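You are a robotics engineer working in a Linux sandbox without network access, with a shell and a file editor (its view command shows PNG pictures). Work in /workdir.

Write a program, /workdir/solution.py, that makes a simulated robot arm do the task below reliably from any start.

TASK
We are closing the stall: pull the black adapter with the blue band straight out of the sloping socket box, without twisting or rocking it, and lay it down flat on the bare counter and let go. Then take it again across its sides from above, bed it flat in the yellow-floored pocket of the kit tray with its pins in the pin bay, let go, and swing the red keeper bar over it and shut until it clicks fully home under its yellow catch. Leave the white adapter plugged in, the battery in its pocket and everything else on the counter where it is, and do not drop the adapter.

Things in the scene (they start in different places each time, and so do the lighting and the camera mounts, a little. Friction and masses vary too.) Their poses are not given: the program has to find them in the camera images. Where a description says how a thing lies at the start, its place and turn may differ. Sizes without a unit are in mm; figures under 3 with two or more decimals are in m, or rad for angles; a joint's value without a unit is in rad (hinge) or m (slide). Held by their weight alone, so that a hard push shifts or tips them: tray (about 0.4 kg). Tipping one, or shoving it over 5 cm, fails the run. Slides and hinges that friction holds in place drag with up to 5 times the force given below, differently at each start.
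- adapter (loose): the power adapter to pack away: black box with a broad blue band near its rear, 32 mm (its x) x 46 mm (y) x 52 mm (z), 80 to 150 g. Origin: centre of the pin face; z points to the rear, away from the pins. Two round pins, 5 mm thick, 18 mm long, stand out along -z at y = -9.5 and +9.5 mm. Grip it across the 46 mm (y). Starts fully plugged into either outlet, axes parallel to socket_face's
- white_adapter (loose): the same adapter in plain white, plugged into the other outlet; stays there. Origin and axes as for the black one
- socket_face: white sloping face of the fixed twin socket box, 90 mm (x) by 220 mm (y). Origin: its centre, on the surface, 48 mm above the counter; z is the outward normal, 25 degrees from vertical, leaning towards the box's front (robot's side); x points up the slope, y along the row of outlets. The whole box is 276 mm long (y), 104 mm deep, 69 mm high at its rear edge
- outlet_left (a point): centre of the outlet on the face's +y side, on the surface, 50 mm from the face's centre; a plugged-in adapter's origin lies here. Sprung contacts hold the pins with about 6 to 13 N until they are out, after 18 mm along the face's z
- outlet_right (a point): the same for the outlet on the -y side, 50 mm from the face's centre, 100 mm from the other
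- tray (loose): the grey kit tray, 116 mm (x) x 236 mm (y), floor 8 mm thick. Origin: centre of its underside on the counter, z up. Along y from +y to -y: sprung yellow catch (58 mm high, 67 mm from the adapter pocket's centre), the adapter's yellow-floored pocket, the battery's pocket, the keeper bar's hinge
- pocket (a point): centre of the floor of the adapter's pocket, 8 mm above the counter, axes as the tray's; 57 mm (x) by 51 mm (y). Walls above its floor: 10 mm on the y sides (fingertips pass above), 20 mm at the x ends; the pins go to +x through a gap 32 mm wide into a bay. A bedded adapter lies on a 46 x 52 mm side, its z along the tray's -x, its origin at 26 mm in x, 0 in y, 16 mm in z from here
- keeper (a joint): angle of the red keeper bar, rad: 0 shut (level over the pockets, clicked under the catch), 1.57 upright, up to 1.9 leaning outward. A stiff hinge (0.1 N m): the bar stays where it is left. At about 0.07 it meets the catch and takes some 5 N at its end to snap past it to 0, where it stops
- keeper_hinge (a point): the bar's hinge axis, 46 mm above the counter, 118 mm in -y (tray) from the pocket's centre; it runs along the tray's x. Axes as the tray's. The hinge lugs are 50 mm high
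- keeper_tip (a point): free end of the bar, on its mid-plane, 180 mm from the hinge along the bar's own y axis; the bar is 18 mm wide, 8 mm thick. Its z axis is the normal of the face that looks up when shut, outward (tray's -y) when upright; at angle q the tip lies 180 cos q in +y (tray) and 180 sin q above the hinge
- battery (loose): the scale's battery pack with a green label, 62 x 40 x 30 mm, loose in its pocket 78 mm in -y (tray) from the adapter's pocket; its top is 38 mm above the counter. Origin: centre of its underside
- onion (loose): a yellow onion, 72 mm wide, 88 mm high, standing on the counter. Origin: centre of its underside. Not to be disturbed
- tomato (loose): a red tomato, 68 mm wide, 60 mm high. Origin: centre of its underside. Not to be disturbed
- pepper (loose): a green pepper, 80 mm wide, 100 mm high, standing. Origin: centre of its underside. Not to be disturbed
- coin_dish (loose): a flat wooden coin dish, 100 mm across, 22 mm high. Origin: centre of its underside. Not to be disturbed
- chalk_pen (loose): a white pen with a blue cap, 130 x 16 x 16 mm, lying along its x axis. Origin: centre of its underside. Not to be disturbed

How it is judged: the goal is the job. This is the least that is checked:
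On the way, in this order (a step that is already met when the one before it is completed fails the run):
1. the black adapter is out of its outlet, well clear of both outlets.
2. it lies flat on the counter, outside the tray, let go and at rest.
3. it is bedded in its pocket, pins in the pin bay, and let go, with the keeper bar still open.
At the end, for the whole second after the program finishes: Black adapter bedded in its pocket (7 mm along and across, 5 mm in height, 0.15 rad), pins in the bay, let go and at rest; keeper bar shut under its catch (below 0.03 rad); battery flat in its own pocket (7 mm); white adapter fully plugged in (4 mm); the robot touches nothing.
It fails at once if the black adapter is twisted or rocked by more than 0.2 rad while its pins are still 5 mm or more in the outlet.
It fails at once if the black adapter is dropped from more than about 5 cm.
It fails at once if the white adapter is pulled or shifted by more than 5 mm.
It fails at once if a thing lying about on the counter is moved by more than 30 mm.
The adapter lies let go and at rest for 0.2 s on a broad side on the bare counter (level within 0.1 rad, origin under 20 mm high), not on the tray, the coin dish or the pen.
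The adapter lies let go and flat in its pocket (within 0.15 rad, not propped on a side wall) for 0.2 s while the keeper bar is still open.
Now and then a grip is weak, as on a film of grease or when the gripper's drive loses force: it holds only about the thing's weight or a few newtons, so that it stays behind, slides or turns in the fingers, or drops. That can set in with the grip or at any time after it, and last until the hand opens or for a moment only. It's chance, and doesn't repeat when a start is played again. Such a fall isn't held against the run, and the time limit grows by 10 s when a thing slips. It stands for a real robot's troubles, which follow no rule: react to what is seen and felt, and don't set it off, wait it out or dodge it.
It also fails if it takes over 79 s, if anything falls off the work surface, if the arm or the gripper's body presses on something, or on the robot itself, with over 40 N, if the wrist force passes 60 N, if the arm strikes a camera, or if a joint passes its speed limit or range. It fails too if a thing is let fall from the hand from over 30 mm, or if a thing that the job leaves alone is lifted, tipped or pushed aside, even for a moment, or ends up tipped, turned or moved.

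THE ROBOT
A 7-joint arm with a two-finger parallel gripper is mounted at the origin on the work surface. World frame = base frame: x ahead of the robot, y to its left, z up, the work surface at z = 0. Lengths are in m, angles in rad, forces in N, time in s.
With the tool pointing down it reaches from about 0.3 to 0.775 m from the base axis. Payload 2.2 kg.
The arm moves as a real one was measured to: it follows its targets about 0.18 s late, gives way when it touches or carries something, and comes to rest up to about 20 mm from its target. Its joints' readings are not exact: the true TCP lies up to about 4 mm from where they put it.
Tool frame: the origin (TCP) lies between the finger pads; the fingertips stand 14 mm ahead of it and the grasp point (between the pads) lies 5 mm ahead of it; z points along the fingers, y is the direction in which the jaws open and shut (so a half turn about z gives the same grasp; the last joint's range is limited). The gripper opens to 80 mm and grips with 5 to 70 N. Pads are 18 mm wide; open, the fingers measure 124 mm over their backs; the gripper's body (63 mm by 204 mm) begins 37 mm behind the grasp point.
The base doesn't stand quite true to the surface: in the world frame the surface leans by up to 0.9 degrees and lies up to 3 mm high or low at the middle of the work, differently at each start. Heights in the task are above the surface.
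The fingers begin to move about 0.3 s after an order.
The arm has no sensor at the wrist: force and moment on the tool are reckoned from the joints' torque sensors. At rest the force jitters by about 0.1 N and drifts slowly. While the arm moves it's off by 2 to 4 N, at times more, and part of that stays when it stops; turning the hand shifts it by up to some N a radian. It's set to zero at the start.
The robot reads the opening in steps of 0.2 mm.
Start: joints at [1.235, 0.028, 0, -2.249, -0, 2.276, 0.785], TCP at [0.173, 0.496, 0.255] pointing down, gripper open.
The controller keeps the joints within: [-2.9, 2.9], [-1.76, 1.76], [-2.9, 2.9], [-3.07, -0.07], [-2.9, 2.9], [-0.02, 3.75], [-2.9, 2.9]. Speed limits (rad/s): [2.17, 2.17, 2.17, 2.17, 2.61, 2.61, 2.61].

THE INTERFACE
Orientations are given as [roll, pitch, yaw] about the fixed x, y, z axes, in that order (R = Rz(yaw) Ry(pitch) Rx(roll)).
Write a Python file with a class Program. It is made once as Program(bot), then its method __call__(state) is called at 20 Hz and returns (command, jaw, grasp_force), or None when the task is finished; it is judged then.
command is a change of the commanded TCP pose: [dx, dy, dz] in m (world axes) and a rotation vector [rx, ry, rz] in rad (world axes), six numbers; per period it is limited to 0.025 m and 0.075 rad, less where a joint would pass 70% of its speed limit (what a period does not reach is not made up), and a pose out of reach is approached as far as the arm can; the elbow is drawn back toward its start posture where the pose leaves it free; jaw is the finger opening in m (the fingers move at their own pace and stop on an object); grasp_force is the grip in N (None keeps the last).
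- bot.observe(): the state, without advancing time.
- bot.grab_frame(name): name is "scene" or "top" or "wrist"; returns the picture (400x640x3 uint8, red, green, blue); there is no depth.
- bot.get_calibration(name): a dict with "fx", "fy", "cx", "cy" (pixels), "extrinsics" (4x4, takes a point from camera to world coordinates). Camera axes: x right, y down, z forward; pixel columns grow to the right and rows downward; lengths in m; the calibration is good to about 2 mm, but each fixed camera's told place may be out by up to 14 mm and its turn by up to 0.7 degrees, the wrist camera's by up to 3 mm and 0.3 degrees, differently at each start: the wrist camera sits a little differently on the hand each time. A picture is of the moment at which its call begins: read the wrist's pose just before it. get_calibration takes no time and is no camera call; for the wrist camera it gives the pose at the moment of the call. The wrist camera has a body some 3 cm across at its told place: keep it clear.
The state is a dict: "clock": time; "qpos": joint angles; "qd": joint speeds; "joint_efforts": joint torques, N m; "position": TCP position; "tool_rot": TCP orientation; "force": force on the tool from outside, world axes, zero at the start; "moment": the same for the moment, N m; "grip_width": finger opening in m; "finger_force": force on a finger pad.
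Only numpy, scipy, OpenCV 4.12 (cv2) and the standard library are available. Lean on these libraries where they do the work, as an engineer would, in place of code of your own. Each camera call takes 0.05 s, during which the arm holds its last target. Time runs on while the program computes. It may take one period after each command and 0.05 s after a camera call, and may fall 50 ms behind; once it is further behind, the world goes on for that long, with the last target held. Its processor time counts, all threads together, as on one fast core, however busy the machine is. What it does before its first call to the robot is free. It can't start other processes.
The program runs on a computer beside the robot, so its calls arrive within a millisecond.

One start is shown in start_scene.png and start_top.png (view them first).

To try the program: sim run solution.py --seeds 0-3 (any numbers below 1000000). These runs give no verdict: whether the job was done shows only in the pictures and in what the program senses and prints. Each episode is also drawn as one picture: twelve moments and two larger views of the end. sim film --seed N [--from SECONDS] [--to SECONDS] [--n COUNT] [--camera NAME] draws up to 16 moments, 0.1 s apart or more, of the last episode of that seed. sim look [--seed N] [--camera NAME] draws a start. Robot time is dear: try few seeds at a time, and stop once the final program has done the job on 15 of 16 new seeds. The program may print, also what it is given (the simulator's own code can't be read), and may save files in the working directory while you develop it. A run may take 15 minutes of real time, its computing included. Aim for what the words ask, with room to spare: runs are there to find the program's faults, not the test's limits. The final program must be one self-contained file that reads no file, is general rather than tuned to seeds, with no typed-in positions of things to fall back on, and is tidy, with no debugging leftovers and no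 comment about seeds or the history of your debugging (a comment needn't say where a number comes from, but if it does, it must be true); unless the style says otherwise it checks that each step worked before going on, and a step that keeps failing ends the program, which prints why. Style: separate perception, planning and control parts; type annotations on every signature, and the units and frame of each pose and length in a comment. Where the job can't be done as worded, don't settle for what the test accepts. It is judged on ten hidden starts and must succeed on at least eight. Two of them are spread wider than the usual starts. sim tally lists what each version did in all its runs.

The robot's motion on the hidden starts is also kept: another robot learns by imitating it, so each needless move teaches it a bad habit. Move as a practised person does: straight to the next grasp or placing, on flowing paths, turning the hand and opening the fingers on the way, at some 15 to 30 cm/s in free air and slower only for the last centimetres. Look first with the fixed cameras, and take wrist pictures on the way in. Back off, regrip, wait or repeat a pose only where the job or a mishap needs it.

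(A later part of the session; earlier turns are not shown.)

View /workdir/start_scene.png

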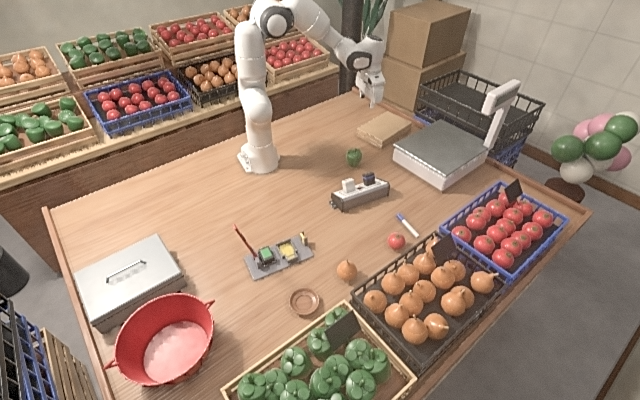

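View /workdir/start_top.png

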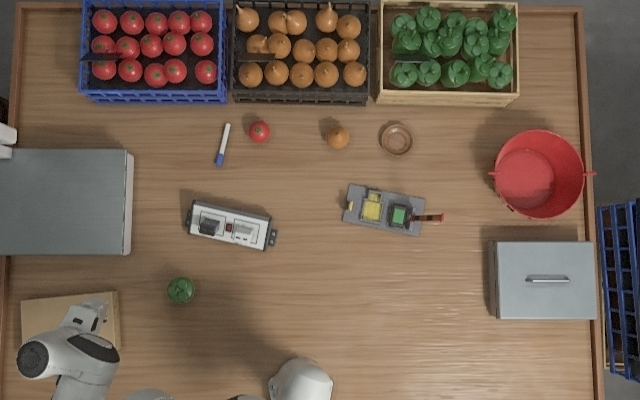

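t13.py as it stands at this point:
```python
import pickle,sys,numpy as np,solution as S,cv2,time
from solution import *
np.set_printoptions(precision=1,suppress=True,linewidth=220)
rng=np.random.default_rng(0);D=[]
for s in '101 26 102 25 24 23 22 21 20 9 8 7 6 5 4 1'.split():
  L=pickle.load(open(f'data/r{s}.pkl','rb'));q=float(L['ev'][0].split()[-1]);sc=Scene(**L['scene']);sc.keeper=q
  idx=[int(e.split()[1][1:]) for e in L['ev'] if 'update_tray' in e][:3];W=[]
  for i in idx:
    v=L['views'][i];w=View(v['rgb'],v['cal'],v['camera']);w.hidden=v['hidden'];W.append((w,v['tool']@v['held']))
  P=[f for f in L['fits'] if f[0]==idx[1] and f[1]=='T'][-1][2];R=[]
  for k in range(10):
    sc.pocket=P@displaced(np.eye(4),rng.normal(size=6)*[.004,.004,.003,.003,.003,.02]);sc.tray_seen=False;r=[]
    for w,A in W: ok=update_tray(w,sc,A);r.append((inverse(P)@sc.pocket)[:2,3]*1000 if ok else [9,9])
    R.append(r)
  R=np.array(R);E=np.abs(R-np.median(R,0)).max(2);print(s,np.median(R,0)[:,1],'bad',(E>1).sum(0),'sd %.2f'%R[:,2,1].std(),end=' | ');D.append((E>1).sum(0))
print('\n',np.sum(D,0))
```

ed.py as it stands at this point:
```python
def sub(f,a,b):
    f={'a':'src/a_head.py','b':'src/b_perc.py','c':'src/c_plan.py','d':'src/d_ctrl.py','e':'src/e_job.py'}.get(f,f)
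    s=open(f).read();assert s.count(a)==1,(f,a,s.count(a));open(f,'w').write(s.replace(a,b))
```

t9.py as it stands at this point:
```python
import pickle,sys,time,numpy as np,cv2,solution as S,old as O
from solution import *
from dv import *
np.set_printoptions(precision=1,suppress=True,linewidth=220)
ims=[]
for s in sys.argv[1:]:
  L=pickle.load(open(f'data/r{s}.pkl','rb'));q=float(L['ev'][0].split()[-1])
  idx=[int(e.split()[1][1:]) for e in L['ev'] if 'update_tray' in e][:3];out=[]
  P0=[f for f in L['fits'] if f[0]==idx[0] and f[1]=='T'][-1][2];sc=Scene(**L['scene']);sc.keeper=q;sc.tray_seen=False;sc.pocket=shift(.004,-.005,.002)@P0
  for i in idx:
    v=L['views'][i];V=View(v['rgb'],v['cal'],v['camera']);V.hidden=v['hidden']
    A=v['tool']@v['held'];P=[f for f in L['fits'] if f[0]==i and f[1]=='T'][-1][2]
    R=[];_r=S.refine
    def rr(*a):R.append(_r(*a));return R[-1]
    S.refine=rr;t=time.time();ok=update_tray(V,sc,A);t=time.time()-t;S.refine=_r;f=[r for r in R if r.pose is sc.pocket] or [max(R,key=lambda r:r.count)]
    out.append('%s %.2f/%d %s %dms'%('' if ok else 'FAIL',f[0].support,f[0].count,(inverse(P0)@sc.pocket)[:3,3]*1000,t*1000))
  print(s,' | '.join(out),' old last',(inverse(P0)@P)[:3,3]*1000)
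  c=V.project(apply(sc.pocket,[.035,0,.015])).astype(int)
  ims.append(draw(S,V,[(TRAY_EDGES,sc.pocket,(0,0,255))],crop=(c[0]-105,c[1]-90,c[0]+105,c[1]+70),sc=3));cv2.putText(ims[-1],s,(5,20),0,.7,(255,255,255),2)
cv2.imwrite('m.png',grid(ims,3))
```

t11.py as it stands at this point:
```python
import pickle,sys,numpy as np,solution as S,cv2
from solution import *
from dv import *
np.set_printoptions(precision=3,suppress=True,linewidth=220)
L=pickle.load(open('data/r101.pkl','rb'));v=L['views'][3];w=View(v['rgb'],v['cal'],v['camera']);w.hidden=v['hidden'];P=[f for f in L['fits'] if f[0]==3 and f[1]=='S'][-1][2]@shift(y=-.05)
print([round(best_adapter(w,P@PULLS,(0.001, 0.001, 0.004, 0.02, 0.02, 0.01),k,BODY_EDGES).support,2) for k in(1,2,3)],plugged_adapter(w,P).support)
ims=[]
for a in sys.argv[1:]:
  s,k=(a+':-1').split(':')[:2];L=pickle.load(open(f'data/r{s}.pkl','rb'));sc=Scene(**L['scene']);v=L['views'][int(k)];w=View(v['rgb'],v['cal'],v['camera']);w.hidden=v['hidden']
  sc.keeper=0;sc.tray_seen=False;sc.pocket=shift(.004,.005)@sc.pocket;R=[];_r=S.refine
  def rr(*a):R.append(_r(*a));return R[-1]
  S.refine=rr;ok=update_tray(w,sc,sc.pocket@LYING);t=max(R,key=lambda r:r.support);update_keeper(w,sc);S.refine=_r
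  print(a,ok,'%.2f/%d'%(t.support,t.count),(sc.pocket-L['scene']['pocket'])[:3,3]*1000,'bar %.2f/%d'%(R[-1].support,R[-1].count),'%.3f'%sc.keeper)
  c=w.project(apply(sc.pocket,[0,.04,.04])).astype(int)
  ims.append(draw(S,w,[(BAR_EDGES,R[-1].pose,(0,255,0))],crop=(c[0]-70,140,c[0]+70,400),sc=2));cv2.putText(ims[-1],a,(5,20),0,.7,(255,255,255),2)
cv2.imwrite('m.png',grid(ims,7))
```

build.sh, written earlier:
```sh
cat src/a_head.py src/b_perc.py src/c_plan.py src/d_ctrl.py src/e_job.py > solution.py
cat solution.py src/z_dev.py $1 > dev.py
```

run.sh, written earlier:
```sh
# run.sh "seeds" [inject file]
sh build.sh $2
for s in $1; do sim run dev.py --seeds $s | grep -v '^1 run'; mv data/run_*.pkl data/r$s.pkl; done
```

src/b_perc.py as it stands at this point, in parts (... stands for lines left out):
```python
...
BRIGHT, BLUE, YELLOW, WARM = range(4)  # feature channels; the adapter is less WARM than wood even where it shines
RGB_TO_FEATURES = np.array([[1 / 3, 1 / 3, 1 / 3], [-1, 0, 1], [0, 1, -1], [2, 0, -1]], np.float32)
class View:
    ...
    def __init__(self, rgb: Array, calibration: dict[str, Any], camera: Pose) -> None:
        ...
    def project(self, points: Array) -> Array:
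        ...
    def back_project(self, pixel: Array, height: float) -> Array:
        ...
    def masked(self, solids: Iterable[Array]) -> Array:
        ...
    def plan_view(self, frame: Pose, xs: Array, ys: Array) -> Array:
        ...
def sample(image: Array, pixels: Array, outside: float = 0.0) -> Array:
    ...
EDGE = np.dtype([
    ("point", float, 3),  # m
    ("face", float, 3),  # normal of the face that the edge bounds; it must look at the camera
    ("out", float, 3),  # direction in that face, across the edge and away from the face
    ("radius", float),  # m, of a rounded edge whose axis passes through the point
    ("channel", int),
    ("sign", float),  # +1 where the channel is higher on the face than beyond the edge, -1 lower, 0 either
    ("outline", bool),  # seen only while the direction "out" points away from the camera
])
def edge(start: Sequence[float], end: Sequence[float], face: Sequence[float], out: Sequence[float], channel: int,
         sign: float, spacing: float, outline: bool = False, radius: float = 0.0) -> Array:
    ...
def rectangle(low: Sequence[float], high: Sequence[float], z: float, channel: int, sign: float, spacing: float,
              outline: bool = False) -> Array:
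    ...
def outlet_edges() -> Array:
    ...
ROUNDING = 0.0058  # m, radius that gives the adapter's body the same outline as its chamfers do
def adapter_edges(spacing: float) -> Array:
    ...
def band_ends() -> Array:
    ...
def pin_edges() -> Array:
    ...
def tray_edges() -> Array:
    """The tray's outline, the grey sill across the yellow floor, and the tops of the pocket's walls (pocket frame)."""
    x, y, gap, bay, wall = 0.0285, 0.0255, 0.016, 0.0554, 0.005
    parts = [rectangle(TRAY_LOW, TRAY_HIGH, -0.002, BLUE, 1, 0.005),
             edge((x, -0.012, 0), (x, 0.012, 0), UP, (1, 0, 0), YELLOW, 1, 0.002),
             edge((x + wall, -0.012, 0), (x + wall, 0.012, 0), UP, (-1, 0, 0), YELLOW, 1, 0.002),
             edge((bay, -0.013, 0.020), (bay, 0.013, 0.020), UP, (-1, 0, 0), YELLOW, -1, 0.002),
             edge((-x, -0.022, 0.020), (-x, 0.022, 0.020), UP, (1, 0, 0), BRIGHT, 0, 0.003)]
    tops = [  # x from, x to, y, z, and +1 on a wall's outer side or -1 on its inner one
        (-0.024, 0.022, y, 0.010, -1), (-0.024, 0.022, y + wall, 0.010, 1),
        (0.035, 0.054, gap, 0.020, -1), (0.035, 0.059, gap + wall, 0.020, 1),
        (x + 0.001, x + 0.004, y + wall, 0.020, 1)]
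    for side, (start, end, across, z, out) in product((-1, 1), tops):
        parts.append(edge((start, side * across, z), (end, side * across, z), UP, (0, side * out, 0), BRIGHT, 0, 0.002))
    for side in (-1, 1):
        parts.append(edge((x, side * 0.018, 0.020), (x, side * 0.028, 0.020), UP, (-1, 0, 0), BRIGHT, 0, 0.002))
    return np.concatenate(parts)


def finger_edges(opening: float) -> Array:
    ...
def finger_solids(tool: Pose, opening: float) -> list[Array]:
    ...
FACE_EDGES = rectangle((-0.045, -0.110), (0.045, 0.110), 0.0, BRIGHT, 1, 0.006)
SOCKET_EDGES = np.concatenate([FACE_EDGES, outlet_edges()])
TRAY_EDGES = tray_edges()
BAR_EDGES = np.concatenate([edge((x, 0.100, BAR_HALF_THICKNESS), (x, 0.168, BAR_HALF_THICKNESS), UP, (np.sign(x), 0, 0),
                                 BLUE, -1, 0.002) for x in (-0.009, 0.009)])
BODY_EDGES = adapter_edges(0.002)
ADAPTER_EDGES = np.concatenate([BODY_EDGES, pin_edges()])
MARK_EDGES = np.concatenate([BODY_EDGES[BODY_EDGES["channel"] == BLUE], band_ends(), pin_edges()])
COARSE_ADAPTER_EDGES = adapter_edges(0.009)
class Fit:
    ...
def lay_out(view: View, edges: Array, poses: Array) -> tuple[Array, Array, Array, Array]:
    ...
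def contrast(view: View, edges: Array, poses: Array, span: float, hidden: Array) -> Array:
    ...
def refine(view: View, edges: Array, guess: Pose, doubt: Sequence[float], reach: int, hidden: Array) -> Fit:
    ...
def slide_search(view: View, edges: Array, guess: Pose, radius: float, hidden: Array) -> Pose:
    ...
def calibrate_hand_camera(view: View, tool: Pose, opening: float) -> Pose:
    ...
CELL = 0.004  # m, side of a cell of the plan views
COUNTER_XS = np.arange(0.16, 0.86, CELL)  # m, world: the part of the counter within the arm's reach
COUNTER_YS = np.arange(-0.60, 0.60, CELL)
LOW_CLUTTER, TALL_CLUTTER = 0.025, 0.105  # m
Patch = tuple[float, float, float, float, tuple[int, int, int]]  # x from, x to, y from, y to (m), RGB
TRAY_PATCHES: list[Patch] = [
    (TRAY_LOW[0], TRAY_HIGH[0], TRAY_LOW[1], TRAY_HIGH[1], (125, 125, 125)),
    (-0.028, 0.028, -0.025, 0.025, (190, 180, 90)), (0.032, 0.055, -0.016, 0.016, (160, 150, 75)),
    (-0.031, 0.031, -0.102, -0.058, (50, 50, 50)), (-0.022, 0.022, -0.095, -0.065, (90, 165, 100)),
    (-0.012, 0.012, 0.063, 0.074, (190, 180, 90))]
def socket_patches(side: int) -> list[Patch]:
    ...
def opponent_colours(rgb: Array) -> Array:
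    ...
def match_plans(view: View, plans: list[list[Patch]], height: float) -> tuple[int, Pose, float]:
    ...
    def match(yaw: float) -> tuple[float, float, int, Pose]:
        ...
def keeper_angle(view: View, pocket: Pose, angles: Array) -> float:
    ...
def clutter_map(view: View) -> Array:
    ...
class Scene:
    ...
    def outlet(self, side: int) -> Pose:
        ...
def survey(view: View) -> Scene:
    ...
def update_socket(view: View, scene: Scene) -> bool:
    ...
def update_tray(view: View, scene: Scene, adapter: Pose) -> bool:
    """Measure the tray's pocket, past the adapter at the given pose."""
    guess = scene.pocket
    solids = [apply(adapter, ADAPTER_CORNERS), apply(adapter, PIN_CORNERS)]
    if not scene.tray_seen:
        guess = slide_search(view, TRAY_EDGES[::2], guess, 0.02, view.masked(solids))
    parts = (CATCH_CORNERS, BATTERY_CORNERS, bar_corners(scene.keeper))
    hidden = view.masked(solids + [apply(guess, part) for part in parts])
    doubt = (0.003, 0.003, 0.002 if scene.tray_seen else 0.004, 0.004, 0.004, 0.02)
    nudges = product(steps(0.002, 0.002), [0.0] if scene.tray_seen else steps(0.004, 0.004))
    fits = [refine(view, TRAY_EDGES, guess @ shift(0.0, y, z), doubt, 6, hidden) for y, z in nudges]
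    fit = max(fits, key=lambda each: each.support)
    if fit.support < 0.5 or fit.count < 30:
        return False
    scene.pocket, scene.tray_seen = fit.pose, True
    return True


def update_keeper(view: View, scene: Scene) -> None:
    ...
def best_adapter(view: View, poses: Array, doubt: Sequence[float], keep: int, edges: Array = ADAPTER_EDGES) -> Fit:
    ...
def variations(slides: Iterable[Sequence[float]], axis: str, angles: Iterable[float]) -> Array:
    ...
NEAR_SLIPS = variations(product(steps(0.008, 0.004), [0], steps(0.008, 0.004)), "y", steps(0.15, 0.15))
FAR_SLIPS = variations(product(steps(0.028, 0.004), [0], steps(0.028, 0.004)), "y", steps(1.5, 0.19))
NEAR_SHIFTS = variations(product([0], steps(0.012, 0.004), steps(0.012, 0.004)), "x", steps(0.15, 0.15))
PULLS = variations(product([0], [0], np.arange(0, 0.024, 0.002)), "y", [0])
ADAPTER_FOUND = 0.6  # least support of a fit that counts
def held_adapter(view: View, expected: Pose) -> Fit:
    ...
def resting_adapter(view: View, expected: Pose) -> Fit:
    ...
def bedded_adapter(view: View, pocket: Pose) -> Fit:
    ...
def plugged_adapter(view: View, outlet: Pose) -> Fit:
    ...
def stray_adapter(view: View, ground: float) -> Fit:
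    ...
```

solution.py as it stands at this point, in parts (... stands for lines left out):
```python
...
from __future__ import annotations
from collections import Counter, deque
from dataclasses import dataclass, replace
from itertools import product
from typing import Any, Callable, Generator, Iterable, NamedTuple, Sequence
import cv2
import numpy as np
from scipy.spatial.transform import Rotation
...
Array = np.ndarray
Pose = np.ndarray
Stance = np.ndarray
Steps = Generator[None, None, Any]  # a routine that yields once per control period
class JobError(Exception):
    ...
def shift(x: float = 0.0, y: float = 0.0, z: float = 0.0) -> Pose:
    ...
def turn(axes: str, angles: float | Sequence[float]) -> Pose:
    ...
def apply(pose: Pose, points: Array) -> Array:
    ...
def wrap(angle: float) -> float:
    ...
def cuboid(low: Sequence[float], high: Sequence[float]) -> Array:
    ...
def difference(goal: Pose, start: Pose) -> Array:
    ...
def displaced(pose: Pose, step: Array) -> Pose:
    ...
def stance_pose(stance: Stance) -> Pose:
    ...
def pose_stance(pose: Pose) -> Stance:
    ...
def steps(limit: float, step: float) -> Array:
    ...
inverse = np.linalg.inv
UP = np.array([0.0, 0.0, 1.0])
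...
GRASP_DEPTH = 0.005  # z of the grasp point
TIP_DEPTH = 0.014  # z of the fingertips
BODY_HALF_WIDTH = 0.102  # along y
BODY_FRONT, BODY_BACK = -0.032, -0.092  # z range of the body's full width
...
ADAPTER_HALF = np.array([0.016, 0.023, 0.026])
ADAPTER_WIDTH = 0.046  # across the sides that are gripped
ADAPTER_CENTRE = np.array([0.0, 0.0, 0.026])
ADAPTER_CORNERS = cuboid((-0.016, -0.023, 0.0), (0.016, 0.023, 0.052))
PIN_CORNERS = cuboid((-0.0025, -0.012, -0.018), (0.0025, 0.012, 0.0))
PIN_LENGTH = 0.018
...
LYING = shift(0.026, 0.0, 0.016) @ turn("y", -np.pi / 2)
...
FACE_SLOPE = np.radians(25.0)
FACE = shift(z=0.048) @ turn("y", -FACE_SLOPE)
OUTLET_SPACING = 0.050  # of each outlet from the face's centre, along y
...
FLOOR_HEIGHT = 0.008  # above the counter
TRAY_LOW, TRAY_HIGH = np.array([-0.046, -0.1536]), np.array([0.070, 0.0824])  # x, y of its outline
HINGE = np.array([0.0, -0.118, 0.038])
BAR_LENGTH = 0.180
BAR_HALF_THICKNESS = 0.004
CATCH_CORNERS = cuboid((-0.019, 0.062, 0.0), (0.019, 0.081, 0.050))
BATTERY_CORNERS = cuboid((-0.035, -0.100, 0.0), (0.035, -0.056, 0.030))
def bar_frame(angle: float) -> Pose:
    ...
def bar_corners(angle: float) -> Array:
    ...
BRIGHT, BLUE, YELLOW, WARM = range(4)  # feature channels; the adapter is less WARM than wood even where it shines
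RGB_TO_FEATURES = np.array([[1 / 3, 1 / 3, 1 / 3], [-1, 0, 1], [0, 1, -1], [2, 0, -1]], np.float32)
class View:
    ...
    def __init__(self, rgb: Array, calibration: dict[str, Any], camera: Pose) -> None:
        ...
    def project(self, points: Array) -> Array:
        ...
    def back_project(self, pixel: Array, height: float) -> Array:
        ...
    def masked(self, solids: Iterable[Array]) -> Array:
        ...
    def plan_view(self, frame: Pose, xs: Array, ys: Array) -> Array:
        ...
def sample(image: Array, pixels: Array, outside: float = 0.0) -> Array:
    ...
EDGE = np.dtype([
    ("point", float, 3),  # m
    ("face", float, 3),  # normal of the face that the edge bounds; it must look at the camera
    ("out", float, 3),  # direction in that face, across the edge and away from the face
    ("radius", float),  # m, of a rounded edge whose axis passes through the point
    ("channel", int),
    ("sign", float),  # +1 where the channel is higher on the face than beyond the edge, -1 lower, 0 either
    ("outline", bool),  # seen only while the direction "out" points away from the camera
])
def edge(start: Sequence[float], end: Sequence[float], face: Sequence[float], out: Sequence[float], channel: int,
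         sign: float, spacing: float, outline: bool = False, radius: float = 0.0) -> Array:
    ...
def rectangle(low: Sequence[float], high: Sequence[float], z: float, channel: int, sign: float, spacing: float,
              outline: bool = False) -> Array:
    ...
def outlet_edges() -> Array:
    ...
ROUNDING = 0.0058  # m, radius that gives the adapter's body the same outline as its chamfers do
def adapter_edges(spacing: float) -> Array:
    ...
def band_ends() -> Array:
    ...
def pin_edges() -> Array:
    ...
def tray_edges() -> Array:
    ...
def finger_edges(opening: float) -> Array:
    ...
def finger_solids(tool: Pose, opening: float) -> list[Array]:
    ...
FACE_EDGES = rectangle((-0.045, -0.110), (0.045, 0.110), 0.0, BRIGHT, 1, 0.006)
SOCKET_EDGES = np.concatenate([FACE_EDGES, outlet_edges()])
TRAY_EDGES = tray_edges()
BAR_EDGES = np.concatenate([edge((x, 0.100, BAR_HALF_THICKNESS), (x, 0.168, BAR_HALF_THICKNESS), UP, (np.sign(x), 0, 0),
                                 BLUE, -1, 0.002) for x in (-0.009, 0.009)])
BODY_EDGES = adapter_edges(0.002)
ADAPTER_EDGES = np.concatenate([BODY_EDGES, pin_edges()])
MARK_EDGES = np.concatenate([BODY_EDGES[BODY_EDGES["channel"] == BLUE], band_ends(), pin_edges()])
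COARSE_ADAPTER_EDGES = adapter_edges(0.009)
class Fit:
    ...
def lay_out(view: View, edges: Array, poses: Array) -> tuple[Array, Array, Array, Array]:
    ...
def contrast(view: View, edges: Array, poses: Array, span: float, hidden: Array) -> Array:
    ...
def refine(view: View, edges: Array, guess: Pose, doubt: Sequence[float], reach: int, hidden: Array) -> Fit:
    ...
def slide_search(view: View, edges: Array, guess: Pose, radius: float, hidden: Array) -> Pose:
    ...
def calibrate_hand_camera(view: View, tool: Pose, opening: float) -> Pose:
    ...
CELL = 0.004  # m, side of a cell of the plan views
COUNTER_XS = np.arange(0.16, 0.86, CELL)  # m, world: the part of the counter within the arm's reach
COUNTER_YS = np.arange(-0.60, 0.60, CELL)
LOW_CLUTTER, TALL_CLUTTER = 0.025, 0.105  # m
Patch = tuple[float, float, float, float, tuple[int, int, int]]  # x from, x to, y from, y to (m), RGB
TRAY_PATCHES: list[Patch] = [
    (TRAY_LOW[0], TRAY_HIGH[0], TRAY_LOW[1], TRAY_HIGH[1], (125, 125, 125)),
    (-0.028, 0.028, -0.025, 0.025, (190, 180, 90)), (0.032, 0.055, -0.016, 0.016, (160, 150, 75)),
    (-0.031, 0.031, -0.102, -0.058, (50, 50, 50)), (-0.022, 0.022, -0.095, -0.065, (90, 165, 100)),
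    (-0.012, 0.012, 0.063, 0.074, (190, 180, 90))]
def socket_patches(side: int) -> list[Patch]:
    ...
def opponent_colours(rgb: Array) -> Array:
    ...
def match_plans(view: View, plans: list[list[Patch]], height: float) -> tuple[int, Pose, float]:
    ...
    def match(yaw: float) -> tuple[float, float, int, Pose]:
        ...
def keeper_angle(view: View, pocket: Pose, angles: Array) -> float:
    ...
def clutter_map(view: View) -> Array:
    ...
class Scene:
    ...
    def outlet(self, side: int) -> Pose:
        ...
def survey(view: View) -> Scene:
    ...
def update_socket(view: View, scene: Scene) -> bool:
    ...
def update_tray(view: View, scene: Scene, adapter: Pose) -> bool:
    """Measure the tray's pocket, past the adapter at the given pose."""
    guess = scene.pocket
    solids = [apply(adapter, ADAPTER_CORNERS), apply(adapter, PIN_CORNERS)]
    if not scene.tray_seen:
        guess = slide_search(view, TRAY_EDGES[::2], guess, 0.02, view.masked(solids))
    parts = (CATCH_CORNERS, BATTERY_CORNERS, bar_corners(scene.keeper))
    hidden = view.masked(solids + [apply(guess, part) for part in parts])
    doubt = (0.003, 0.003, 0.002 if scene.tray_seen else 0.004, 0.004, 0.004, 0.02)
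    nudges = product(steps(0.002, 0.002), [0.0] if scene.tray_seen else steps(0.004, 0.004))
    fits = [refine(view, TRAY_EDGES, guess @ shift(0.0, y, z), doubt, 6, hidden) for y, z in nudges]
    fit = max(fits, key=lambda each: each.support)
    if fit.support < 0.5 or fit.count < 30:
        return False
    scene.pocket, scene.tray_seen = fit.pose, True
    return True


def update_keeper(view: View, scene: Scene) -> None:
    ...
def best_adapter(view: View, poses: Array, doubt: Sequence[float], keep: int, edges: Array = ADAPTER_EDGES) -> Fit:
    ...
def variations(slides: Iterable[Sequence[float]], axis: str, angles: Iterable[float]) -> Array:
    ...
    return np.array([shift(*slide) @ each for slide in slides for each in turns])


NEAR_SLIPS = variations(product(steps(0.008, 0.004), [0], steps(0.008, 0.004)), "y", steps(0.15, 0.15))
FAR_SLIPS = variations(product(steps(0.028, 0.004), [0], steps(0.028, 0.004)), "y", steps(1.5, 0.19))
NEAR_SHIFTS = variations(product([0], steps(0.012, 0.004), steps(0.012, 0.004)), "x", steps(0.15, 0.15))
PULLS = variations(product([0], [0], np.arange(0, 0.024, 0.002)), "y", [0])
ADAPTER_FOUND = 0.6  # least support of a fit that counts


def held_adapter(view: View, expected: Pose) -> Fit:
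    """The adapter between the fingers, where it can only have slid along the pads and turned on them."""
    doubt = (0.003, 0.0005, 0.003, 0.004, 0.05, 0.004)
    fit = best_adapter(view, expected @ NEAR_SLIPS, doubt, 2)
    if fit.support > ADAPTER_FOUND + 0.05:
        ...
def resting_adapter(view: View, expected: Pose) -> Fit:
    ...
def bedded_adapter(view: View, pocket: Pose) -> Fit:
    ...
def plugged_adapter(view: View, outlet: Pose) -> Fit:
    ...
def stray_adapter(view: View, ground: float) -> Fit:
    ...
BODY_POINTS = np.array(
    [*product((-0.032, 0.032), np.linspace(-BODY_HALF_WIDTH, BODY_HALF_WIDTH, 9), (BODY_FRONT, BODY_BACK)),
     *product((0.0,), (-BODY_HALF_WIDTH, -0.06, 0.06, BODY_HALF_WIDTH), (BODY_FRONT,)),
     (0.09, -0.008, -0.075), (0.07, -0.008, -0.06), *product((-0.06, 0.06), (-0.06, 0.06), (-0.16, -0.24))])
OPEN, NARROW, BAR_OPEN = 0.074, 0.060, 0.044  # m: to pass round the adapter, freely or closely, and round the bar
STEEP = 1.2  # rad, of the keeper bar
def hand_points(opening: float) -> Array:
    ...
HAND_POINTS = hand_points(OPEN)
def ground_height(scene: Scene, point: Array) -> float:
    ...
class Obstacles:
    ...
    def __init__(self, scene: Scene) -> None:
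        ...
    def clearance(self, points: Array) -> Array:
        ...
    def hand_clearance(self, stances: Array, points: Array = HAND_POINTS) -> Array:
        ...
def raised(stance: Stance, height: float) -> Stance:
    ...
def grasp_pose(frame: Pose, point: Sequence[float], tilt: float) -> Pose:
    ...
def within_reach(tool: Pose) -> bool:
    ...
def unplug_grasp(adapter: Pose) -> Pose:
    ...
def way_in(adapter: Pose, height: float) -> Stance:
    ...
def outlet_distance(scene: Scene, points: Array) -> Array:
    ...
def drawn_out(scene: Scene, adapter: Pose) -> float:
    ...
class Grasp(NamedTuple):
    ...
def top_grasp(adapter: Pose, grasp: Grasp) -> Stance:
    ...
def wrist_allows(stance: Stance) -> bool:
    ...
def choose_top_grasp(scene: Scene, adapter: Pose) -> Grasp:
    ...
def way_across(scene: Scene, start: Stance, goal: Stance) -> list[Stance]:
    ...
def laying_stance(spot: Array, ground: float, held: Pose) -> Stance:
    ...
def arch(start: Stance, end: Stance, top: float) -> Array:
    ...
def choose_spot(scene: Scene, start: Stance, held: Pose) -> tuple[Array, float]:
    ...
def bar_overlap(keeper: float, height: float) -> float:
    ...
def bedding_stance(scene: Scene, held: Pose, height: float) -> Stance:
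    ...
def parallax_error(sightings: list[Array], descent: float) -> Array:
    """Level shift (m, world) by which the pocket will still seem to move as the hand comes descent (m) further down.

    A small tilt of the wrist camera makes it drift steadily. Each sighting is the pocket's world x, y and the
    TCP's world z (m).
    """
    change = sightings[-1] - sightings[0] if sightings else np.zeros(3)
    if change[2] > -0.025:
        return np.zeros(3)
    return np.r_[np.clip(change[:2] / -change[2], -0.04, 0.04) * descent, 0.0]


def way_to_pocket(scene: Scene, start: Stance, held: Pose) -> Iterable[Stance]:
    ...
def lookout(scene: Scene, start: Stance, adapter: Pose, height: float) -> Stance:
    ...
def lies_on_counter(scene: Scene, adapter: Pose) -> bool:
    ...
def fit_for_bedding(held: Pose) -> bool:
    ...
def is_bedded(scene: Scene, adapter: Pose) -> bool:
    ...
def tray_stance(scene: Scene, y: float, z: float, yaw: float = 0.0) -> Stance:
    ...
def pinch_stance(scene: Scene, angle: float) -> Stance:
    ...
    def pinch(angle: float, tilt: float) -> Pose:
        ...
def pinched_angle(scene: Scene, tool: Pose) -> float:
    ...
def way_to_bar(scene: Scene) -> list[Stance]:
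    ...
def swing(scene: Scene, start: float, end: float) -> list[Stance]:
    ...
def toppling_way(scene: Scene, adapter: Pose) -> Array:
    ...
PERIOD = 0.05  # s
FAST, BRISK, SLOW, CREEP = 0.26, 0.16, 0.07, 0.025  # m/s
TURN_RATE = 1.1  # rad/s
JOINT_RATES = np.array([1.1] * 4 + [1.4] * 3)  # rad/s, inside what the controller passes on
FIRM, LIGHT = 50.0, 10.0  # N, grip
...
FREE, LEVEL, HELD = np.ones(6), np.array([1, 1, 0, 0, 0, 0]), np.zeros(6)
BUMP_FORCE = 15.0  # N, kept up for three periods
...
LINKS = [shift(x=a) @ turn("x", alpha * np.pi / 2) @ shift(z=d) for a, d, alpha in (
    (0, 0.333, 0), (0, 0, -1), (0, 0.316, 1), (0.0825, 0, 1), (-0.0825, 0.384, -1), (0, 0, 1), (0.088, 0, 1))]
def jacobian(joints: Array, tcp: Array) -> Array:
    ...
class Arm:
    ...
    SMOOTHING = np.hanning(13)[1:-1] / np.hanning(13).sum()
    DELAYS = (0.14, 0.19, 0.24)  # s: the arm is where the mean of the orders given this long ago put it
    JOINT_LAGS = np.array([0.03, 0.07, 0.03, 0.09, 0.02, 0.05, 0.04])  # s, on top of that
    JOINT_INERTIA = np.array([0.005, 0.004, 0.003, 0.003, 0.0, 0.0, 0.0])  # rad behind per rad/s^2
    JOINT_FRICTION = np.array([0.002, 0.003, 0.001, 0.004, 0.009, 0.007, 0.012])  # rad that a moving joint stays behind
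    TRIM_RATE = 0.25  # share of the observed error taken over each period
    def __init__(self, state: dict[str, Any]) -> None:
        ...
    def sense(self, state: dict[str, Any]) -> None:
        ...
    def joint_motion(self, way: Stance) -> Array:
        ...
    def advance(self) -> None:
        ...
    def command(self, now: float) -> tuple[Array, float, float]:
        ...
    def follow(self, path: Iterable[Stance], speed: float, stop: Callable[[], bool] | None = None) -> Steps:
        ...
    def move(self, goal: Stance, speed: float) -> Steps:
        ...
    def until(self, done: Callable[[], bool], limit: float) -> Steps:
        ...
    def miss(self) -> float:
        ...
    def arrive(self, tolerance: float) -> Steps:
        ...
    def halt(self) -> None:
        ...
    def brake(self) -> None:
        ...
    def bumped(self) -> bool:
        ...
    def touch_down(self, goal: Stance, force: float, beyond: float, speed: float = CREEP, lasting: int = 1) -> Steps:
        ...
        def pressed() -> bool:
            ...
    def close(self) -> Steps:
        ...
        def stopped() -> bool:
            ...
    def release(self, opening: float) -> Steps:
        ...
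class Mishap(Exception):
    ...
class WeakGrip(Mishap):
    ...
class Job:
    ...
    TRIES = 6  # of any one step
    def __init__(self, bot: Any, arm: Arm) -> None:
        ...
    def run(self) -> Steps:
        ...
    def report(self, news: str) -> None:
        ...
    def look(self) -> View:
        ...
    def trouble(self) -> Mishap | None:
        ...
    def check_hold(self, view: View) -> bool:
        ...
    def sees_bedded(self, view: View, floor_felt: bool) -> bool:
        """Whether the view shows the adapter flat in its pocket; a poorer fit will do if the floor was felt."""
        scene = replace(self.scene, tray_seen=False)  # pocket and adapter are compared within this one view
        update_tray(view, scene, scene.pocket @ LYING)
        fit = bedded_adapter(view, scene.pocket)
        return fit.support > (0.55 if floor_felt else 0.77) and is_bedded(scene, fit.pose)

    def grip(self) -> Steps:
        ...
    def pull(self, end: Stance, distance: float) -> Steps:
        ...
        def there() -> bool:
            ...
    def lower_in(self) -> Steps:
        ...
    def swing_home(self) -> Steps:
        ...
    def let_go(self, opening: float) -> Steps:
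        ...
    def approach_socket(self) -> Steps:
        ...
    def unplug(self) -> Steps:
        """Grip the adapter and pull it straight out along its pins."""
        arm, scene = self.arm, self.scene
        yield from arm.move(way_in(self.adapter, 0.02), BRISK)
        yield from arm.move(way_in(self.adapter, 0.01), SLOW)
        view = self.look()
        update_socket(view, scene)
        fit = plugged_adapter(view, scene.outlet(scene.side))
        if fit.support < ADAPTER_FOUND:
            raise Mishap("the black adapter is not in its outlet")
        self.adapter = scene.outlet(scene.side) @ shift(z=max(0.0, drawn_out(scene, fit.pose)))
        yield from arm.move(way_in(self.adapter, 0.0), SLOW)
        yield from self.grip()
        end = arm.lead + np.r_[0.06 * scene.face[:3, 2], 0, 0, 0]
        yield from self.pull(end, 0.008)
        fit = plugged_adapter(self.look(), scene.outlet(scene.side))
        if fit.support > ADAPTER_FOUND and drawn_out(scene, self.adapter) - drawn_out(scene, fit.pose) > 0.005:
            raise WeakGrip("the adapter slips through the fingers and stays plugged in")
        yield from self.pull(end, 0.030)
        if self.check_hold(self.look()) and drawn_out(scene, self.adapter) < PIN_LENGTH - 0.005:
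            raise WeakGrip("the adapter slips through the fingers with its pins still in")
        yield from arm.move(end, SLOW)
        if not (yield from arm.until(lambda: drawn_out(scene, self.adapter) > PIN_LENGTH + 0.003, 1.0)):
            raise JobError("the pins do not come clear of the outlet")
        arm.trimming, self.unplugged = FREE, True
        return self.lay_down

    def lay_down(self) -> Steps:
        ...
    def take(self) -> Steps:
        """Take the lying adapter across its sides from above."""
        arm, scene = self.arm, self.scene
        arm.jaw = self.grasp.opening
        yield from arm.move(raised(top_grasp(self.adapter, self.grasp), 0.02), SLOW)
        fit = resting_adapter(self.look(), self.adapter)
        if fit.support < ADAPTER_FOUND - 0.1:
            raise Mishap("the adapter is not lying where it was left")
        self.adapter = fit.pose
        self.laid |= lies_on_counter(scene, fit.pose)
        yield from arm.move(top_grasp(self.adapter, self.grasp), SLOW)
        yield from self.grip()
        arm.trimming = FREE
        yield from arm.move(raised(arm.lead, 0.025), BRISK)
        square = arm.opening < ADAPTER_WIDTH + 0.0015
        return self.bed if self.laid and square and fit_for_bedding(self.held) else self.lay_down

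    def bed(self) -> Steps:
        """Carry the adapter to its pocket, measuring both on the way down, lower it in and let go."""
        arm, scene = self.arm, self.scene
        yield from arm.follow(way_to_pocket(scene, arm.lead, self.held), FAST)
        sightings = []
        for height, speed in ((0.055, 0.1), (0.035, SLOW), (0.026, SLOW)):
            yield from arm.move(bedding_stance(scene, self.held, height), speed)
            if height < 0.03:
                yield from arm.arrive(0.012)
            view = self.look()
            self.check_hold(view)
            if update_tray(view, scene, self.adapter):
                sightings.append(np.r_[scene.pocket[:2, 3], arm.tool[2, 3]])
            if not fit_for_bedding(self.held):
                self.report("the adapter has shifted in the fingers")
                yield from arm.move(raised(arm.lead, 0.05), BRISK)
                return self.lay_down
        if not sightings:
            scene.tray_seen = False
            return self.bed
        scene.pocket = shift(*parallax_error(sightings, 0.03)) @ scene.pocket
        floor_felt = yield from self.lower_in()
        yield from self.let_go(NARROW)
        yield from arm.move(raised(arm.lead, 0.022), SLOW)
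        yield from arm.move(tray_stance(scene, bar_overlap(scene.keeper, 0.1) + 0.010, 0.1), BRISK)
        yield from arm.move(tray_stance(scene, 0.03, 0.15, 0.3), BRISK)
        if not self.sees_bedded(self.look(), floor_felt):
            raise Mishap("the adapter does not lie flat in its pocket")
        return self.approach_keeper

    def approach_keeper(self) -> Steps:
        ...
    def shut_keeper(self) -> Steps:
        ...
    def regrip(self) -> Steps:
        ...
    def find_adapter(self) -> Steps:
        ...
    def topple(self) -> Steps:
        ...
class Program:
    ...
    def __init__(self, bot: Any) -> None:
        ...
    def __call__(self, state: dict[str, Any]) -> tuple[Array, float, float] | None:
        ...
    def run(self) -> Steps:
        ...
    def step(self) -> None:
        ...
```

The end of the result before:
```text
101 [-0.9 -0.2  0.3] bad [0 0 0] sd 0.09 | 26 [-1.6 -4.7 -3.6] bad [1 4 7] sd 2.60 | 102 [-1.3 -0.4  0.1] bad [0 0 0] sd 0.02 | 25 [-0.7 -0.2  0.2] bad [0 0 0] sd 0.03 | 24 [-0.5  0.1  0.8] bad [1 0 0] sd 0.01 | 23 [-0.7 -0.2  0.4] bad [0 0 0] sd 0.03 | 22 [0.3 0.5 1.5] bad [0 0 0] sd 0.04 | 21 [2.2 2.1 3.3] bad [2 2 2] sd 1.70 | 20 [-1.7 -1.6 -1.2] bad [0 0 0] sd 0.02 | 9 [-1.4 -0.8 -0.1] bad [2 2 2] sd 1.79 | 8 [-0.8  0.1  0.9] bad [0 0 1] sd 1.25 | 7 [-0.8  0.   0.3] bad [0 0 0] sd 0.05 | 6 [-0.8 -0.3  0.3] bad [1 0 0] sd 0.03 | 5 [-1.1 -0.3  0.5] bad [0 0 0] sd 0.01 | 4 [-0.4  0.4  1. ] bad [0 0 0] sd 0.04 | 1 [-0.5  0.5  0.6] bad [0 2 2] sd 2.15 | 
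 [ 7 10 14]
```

```bash
cd /workdir; cp src/b_perc.py b0.py; try(){ sh build.sh; python3 t13.py | tr '|' '\n' | grep -v 'bad \[0 0 0\]' | tr '\n' '|'; echo; }
python3 - <<'E'
from ed import sub
sub('b',"nudges = product(steps(0.002, 0.002), [0.0] if scene.tray_seen else steps(0.004, 0.004))","nudges = product(steps(0.005, 0.0025), [0.0] if scene.tray_seen else steps(0.004, 0.004))")
E
echo wide; try
python3 - <<'E'
from ed import sub
sub('b','''        parts.append(edge((start, side * across, z), (end, side * across, z), UP, (0, side * out, 0), BRIGHT, 0, 0.002))
''','''        line = (start, side * across, z), (end, side * across, z), UP, (0, side * out, 0)
        parts.append(edge(*line, BRIGHT, 0, 0.002))
        if out < 0:
            parts.append(edge(*line, YELLOW, -1, 0.002))
''')
E
echo wide+yellow; try
```

```text
wide
101 [-3.1 -0.3  0.3] bad [10  0  0] sd 0.14 | 26 [-1.6 -0.3  1. ] bad [0 6 0] sd 0.03 | 9 [-6.1 -0.7 -0.1] bad [4 0 0] sd 0.02 | 8 [-0.8  0.1  0.9] bad [0 0 1] sd 1.29 | 4 [-0.4  0.4  1. ] bad [2 0 0] sd 0.05 | 1 [-0.5  0.4  0.6] bad [0 3 0] sd 0.04 | | [16  9  1]|
wide+yellow
 | [0 0 0]|
```

```bash
cd /workdir; python3 - <<'E'
from ed import sub
sub('b',"        if out < 0:\n","        if out < 0:  # the floor's colour, or its reflection, tells a wall's inner side from its outer one\n")
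sub('b',"if fit.support < 0.5 or fit.count < 30:","if fit.support < 0.45 or fit.count < 30:")
sub('b',"ADAPTER_FOUND = 0.6  # least support of a fit that counts\n","ADAPTER_FOUND = 0.6  # least support of a fit that counts as a measurement\nADAPTER_THERE = 0.48  # least support that confirms the adapter where it is expected, even in a blurred picture\n")
sub('e','''        if fit.support < ADAPTER_FOUND:
            raise Mishap("the black''','''        if fit.support < ADAPTER_THERE:
            raise Mishap("the black''')
sub('e',"if fit.support < ADAPTER_FOUND - 0.1:","if fit.support < ADAPTER_THERE:")
sub('e',"(0.55 if floor_felt else 0.77)","(ADAPTER_THERE if floor_felt else 0.77)")
sub('c','''    change = sightings[-1] - sightings[0] if sightings else np.zeros(3)
    if change[2] > -0.025:
        return np.zeros(3)
    return np.r_[np.clip(change[:2] / -change[2], -0.04, 0.04) * descent, 0.0]
''','''    change = sightings[-1] - sightings[0]
    if change[2] > -0.02:
        return np.zeros(3)
    return np.r_[np.clip(change[:2] / -change[2], -0.03, 0.03) * descent, 0.0]
''')
sub('e',"parallax_error(sightings, 0.03)","parallax_error(sightings, 0.04)")
E
sh build.sh; awk 'length>120' solution.py; python3 t9.py 101 26 102 25 9 8 | cut -c1-130;  python3 t11.py 102 26 25 24 23 8:17 4 | cut -c1-100; sed -i 's/0.0035/0.0050/' inj2.py; sh run.sh 27 inj2.py | grep -v -e drawn -e printed; sh run.sh "28 29" | grep -v -e drawn -e printed; python3 t12.py 27 28 29; python3 sm.py 27 28 29
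```

View /workdir/m.png

```text
101  0.74/165 [0.  0.  0.5] 44ms |  0.69/129 [0.3 0.6 0.5] 12ms |  0.72/120 [0.8 1.4 0.5] 12ms  old last [ 0.8  1.2 -0.3]
26  0.52/134 [-0.3 -1.2 -2.9] 45ms |  0.69/140 [ 0.1  0.3 -3.3] 13ms |  0.70/114 [ 0.5  1.6 -3.3] 14ms  old last [ 0.4  1.4 -4.2]
102  0.85/163 [-0.  -0.1  0.8] 43ms |  0.74/136 [0.7 0.8 0. ] 13ms |  0.73/107 [1.  1.3 0.3] 15ms  old last [ 1.   3.  -0.5]
25  0.81/108 [ 0.1 -0.   1.5] 44ms |  0.75/131 [0.4 0.2 1.3] 13ms |  0.79/140 [0.8 0.7 1.6] 12ms  old last [ 0.8  1.8 -0.4]
9  0.69/161 [0.  0.5 0.4] 48ms |  0.73/144 [-0.2  1.1  0.1] 15ms |  0.69/102 [-0.3  1.6 -0.5] 15ms  old last [-0.2  1.2 -0.3]
8  0.75/162 [-0.   0.5 -0.5] 49ms |  0.67/132 [ 0.1  1.3 -1.2] 14ms |  0.70/112 [ 0.2  2.2 -0.7] 15ms  old last [ 0.2  1.7 -0.2]
[0.66, 0.97, 0.97] 0.96875
102 True 0.82/50 [-0.15  -0.123  0.234] bar 1.00/68 0.014
26 True 0.80/44 [-0.8   -0.775 -3.017] bar 0.96/52 0.017
25 True 0.78/52 [-0.163 -0.17   0.422] bar 0.97/66 0.002
24 True 0.91/51 [-0.076 -0.019  0.237] bar 1.00/68 -0.014
23 True 0.76/57 [-0.191 -0.017  0.616] bar 1.00/68 -0.006
8:17 True 0.88/51 [-2.704  0.89  -0.131] bar 1.00/62 0.074
4 True 0.88/59 [-0.093 -0.06   0.521] bar 0.90/61 0.018
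seed 27: ran (38.4 s, 0.4 s of it while the program computed)
  peaks (forces smoothed over 0.04 s; joint_speed as a share of its limit): {'wrist_N': 25.22, 'joint_speed': 0.68}
    parallax [0.0004671  0.00113466 0.        ]
    16.2 s: the adapter stands on a wall of the pocket
    17.7 s: the adapter stands on a wall of the pocket
    19.2 s: the adapter stands on a wall of the pocket
    19.2 s: the adapter does not go into its pocket
    parallax [ 0.0012 -0.0012  0.    ]
    Done: the adapter is packed and the keeper bar is shut.
seed 28: ran (25.97 s, 0.42 s of it while the program computed)
  peaks (forces smoothed over 0.04 s; joint_speed as a share of its limit): {'wrist_N': 24.32, 'joint_speed': 0.66}
    Done: the adapter is packed and the keeper bar is shut.
seed 29: ran (24.98 s, 0.43 s of it while the program computed)
  peaks (forces smoothed over 0.04 s; joint_speed as a share of its limit): {'wrist_N': 23.88, 'joint_speed': 0.65}
    Done: the adapter is packed and the keeper bar is shut.
27 looks [-0.8 -1.5] [-0.4 -0.7] [ 0. -0.] [-1.7 -1.3] held y 0.2 entry [ 1.4  3.5 25.3] release [ 3.   2.4 17.7] seen [ 1.1  3.  15.5] aim [2.3 3.6]
28 looks [-0.2 -1. ] [-0.2 -0.6] [0. 0.] [-0.  -0.4] held y -0.1 entry [-0.   1.3 24.4] release [ 2.   1.1 16.8] seen [ 1.7 -0.2 16. ] aim [0.2 1.1]
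29 looks [ 0.5 -1.8] [-0.  -0.5] [0. 0.] [0.  0.2] held y -0.4 entry [-0.3  2.2 26. ] release [ 1.7 -1.3 17.1] seen [ 1.  -2.7 16.6] aim [-0.5  1.4]
27 T 36.9 q ['1.829', '-0.00'] tray moved [ 3.9 -4.4] -0.1deg bed [ 1.2  0.5 -0.3] 0.6deg dF {'approa': 4.7, 'unplug': 6.8, 'lay_do': 3.7, 'take': 3.6, 'bed': 8.4, 'find_a': 10.1, 'shut_k': 26.9}
     update_soc .93 .96 .97 | plugged_ad .95 .83 | held_adapt .84 .94 .84 .83 .88 .86 .79 .85 .82 | resting_ad .79 .80 | update_tra .84 .84 .79 .64 .82 .83 .73 .77 | bedded_ada .72
28 T 24.4 q ['1.574', '-0.01'] tray moved [ 2.5 -4.8] -0.2deg bed [ 1.7 -0.5  0.3] 0.3deg dF {'approa': 3.5, 'unplug': 5.6, 'lay_do': 4.1, 'take': 3.6, 'bed': 5.3, 'shut_k': 20.8}
     update_soc .92 .95 .98 | plugged_ad .89 .93 | held_adapt .91 .91 .74 .81 .76 | resting_ad .84 | update_tra .79 .74 .74 .76 .76 | bedded_ada .78
29 T 23.4 q ['1.529', '-0.00'] tray moved [ 1.2 -4.8] 0.4deg bed [ 0.9 -2.8  1.5] 0.8deg dF {'approa': 4.8, 'unplug': 6.3, 'lay_do': 4.3, 'take': 2.5, 'bed': 4.6, 'shut_k': 22.6}
     update_soc .70 .91 .79 | plugged_ad .69 .86 | held_adapt .91 .87 .82 .73 .80 | resting_ad .87 | update_tra .63 .75 .67 .75 .80 | bedded_ada .68
```

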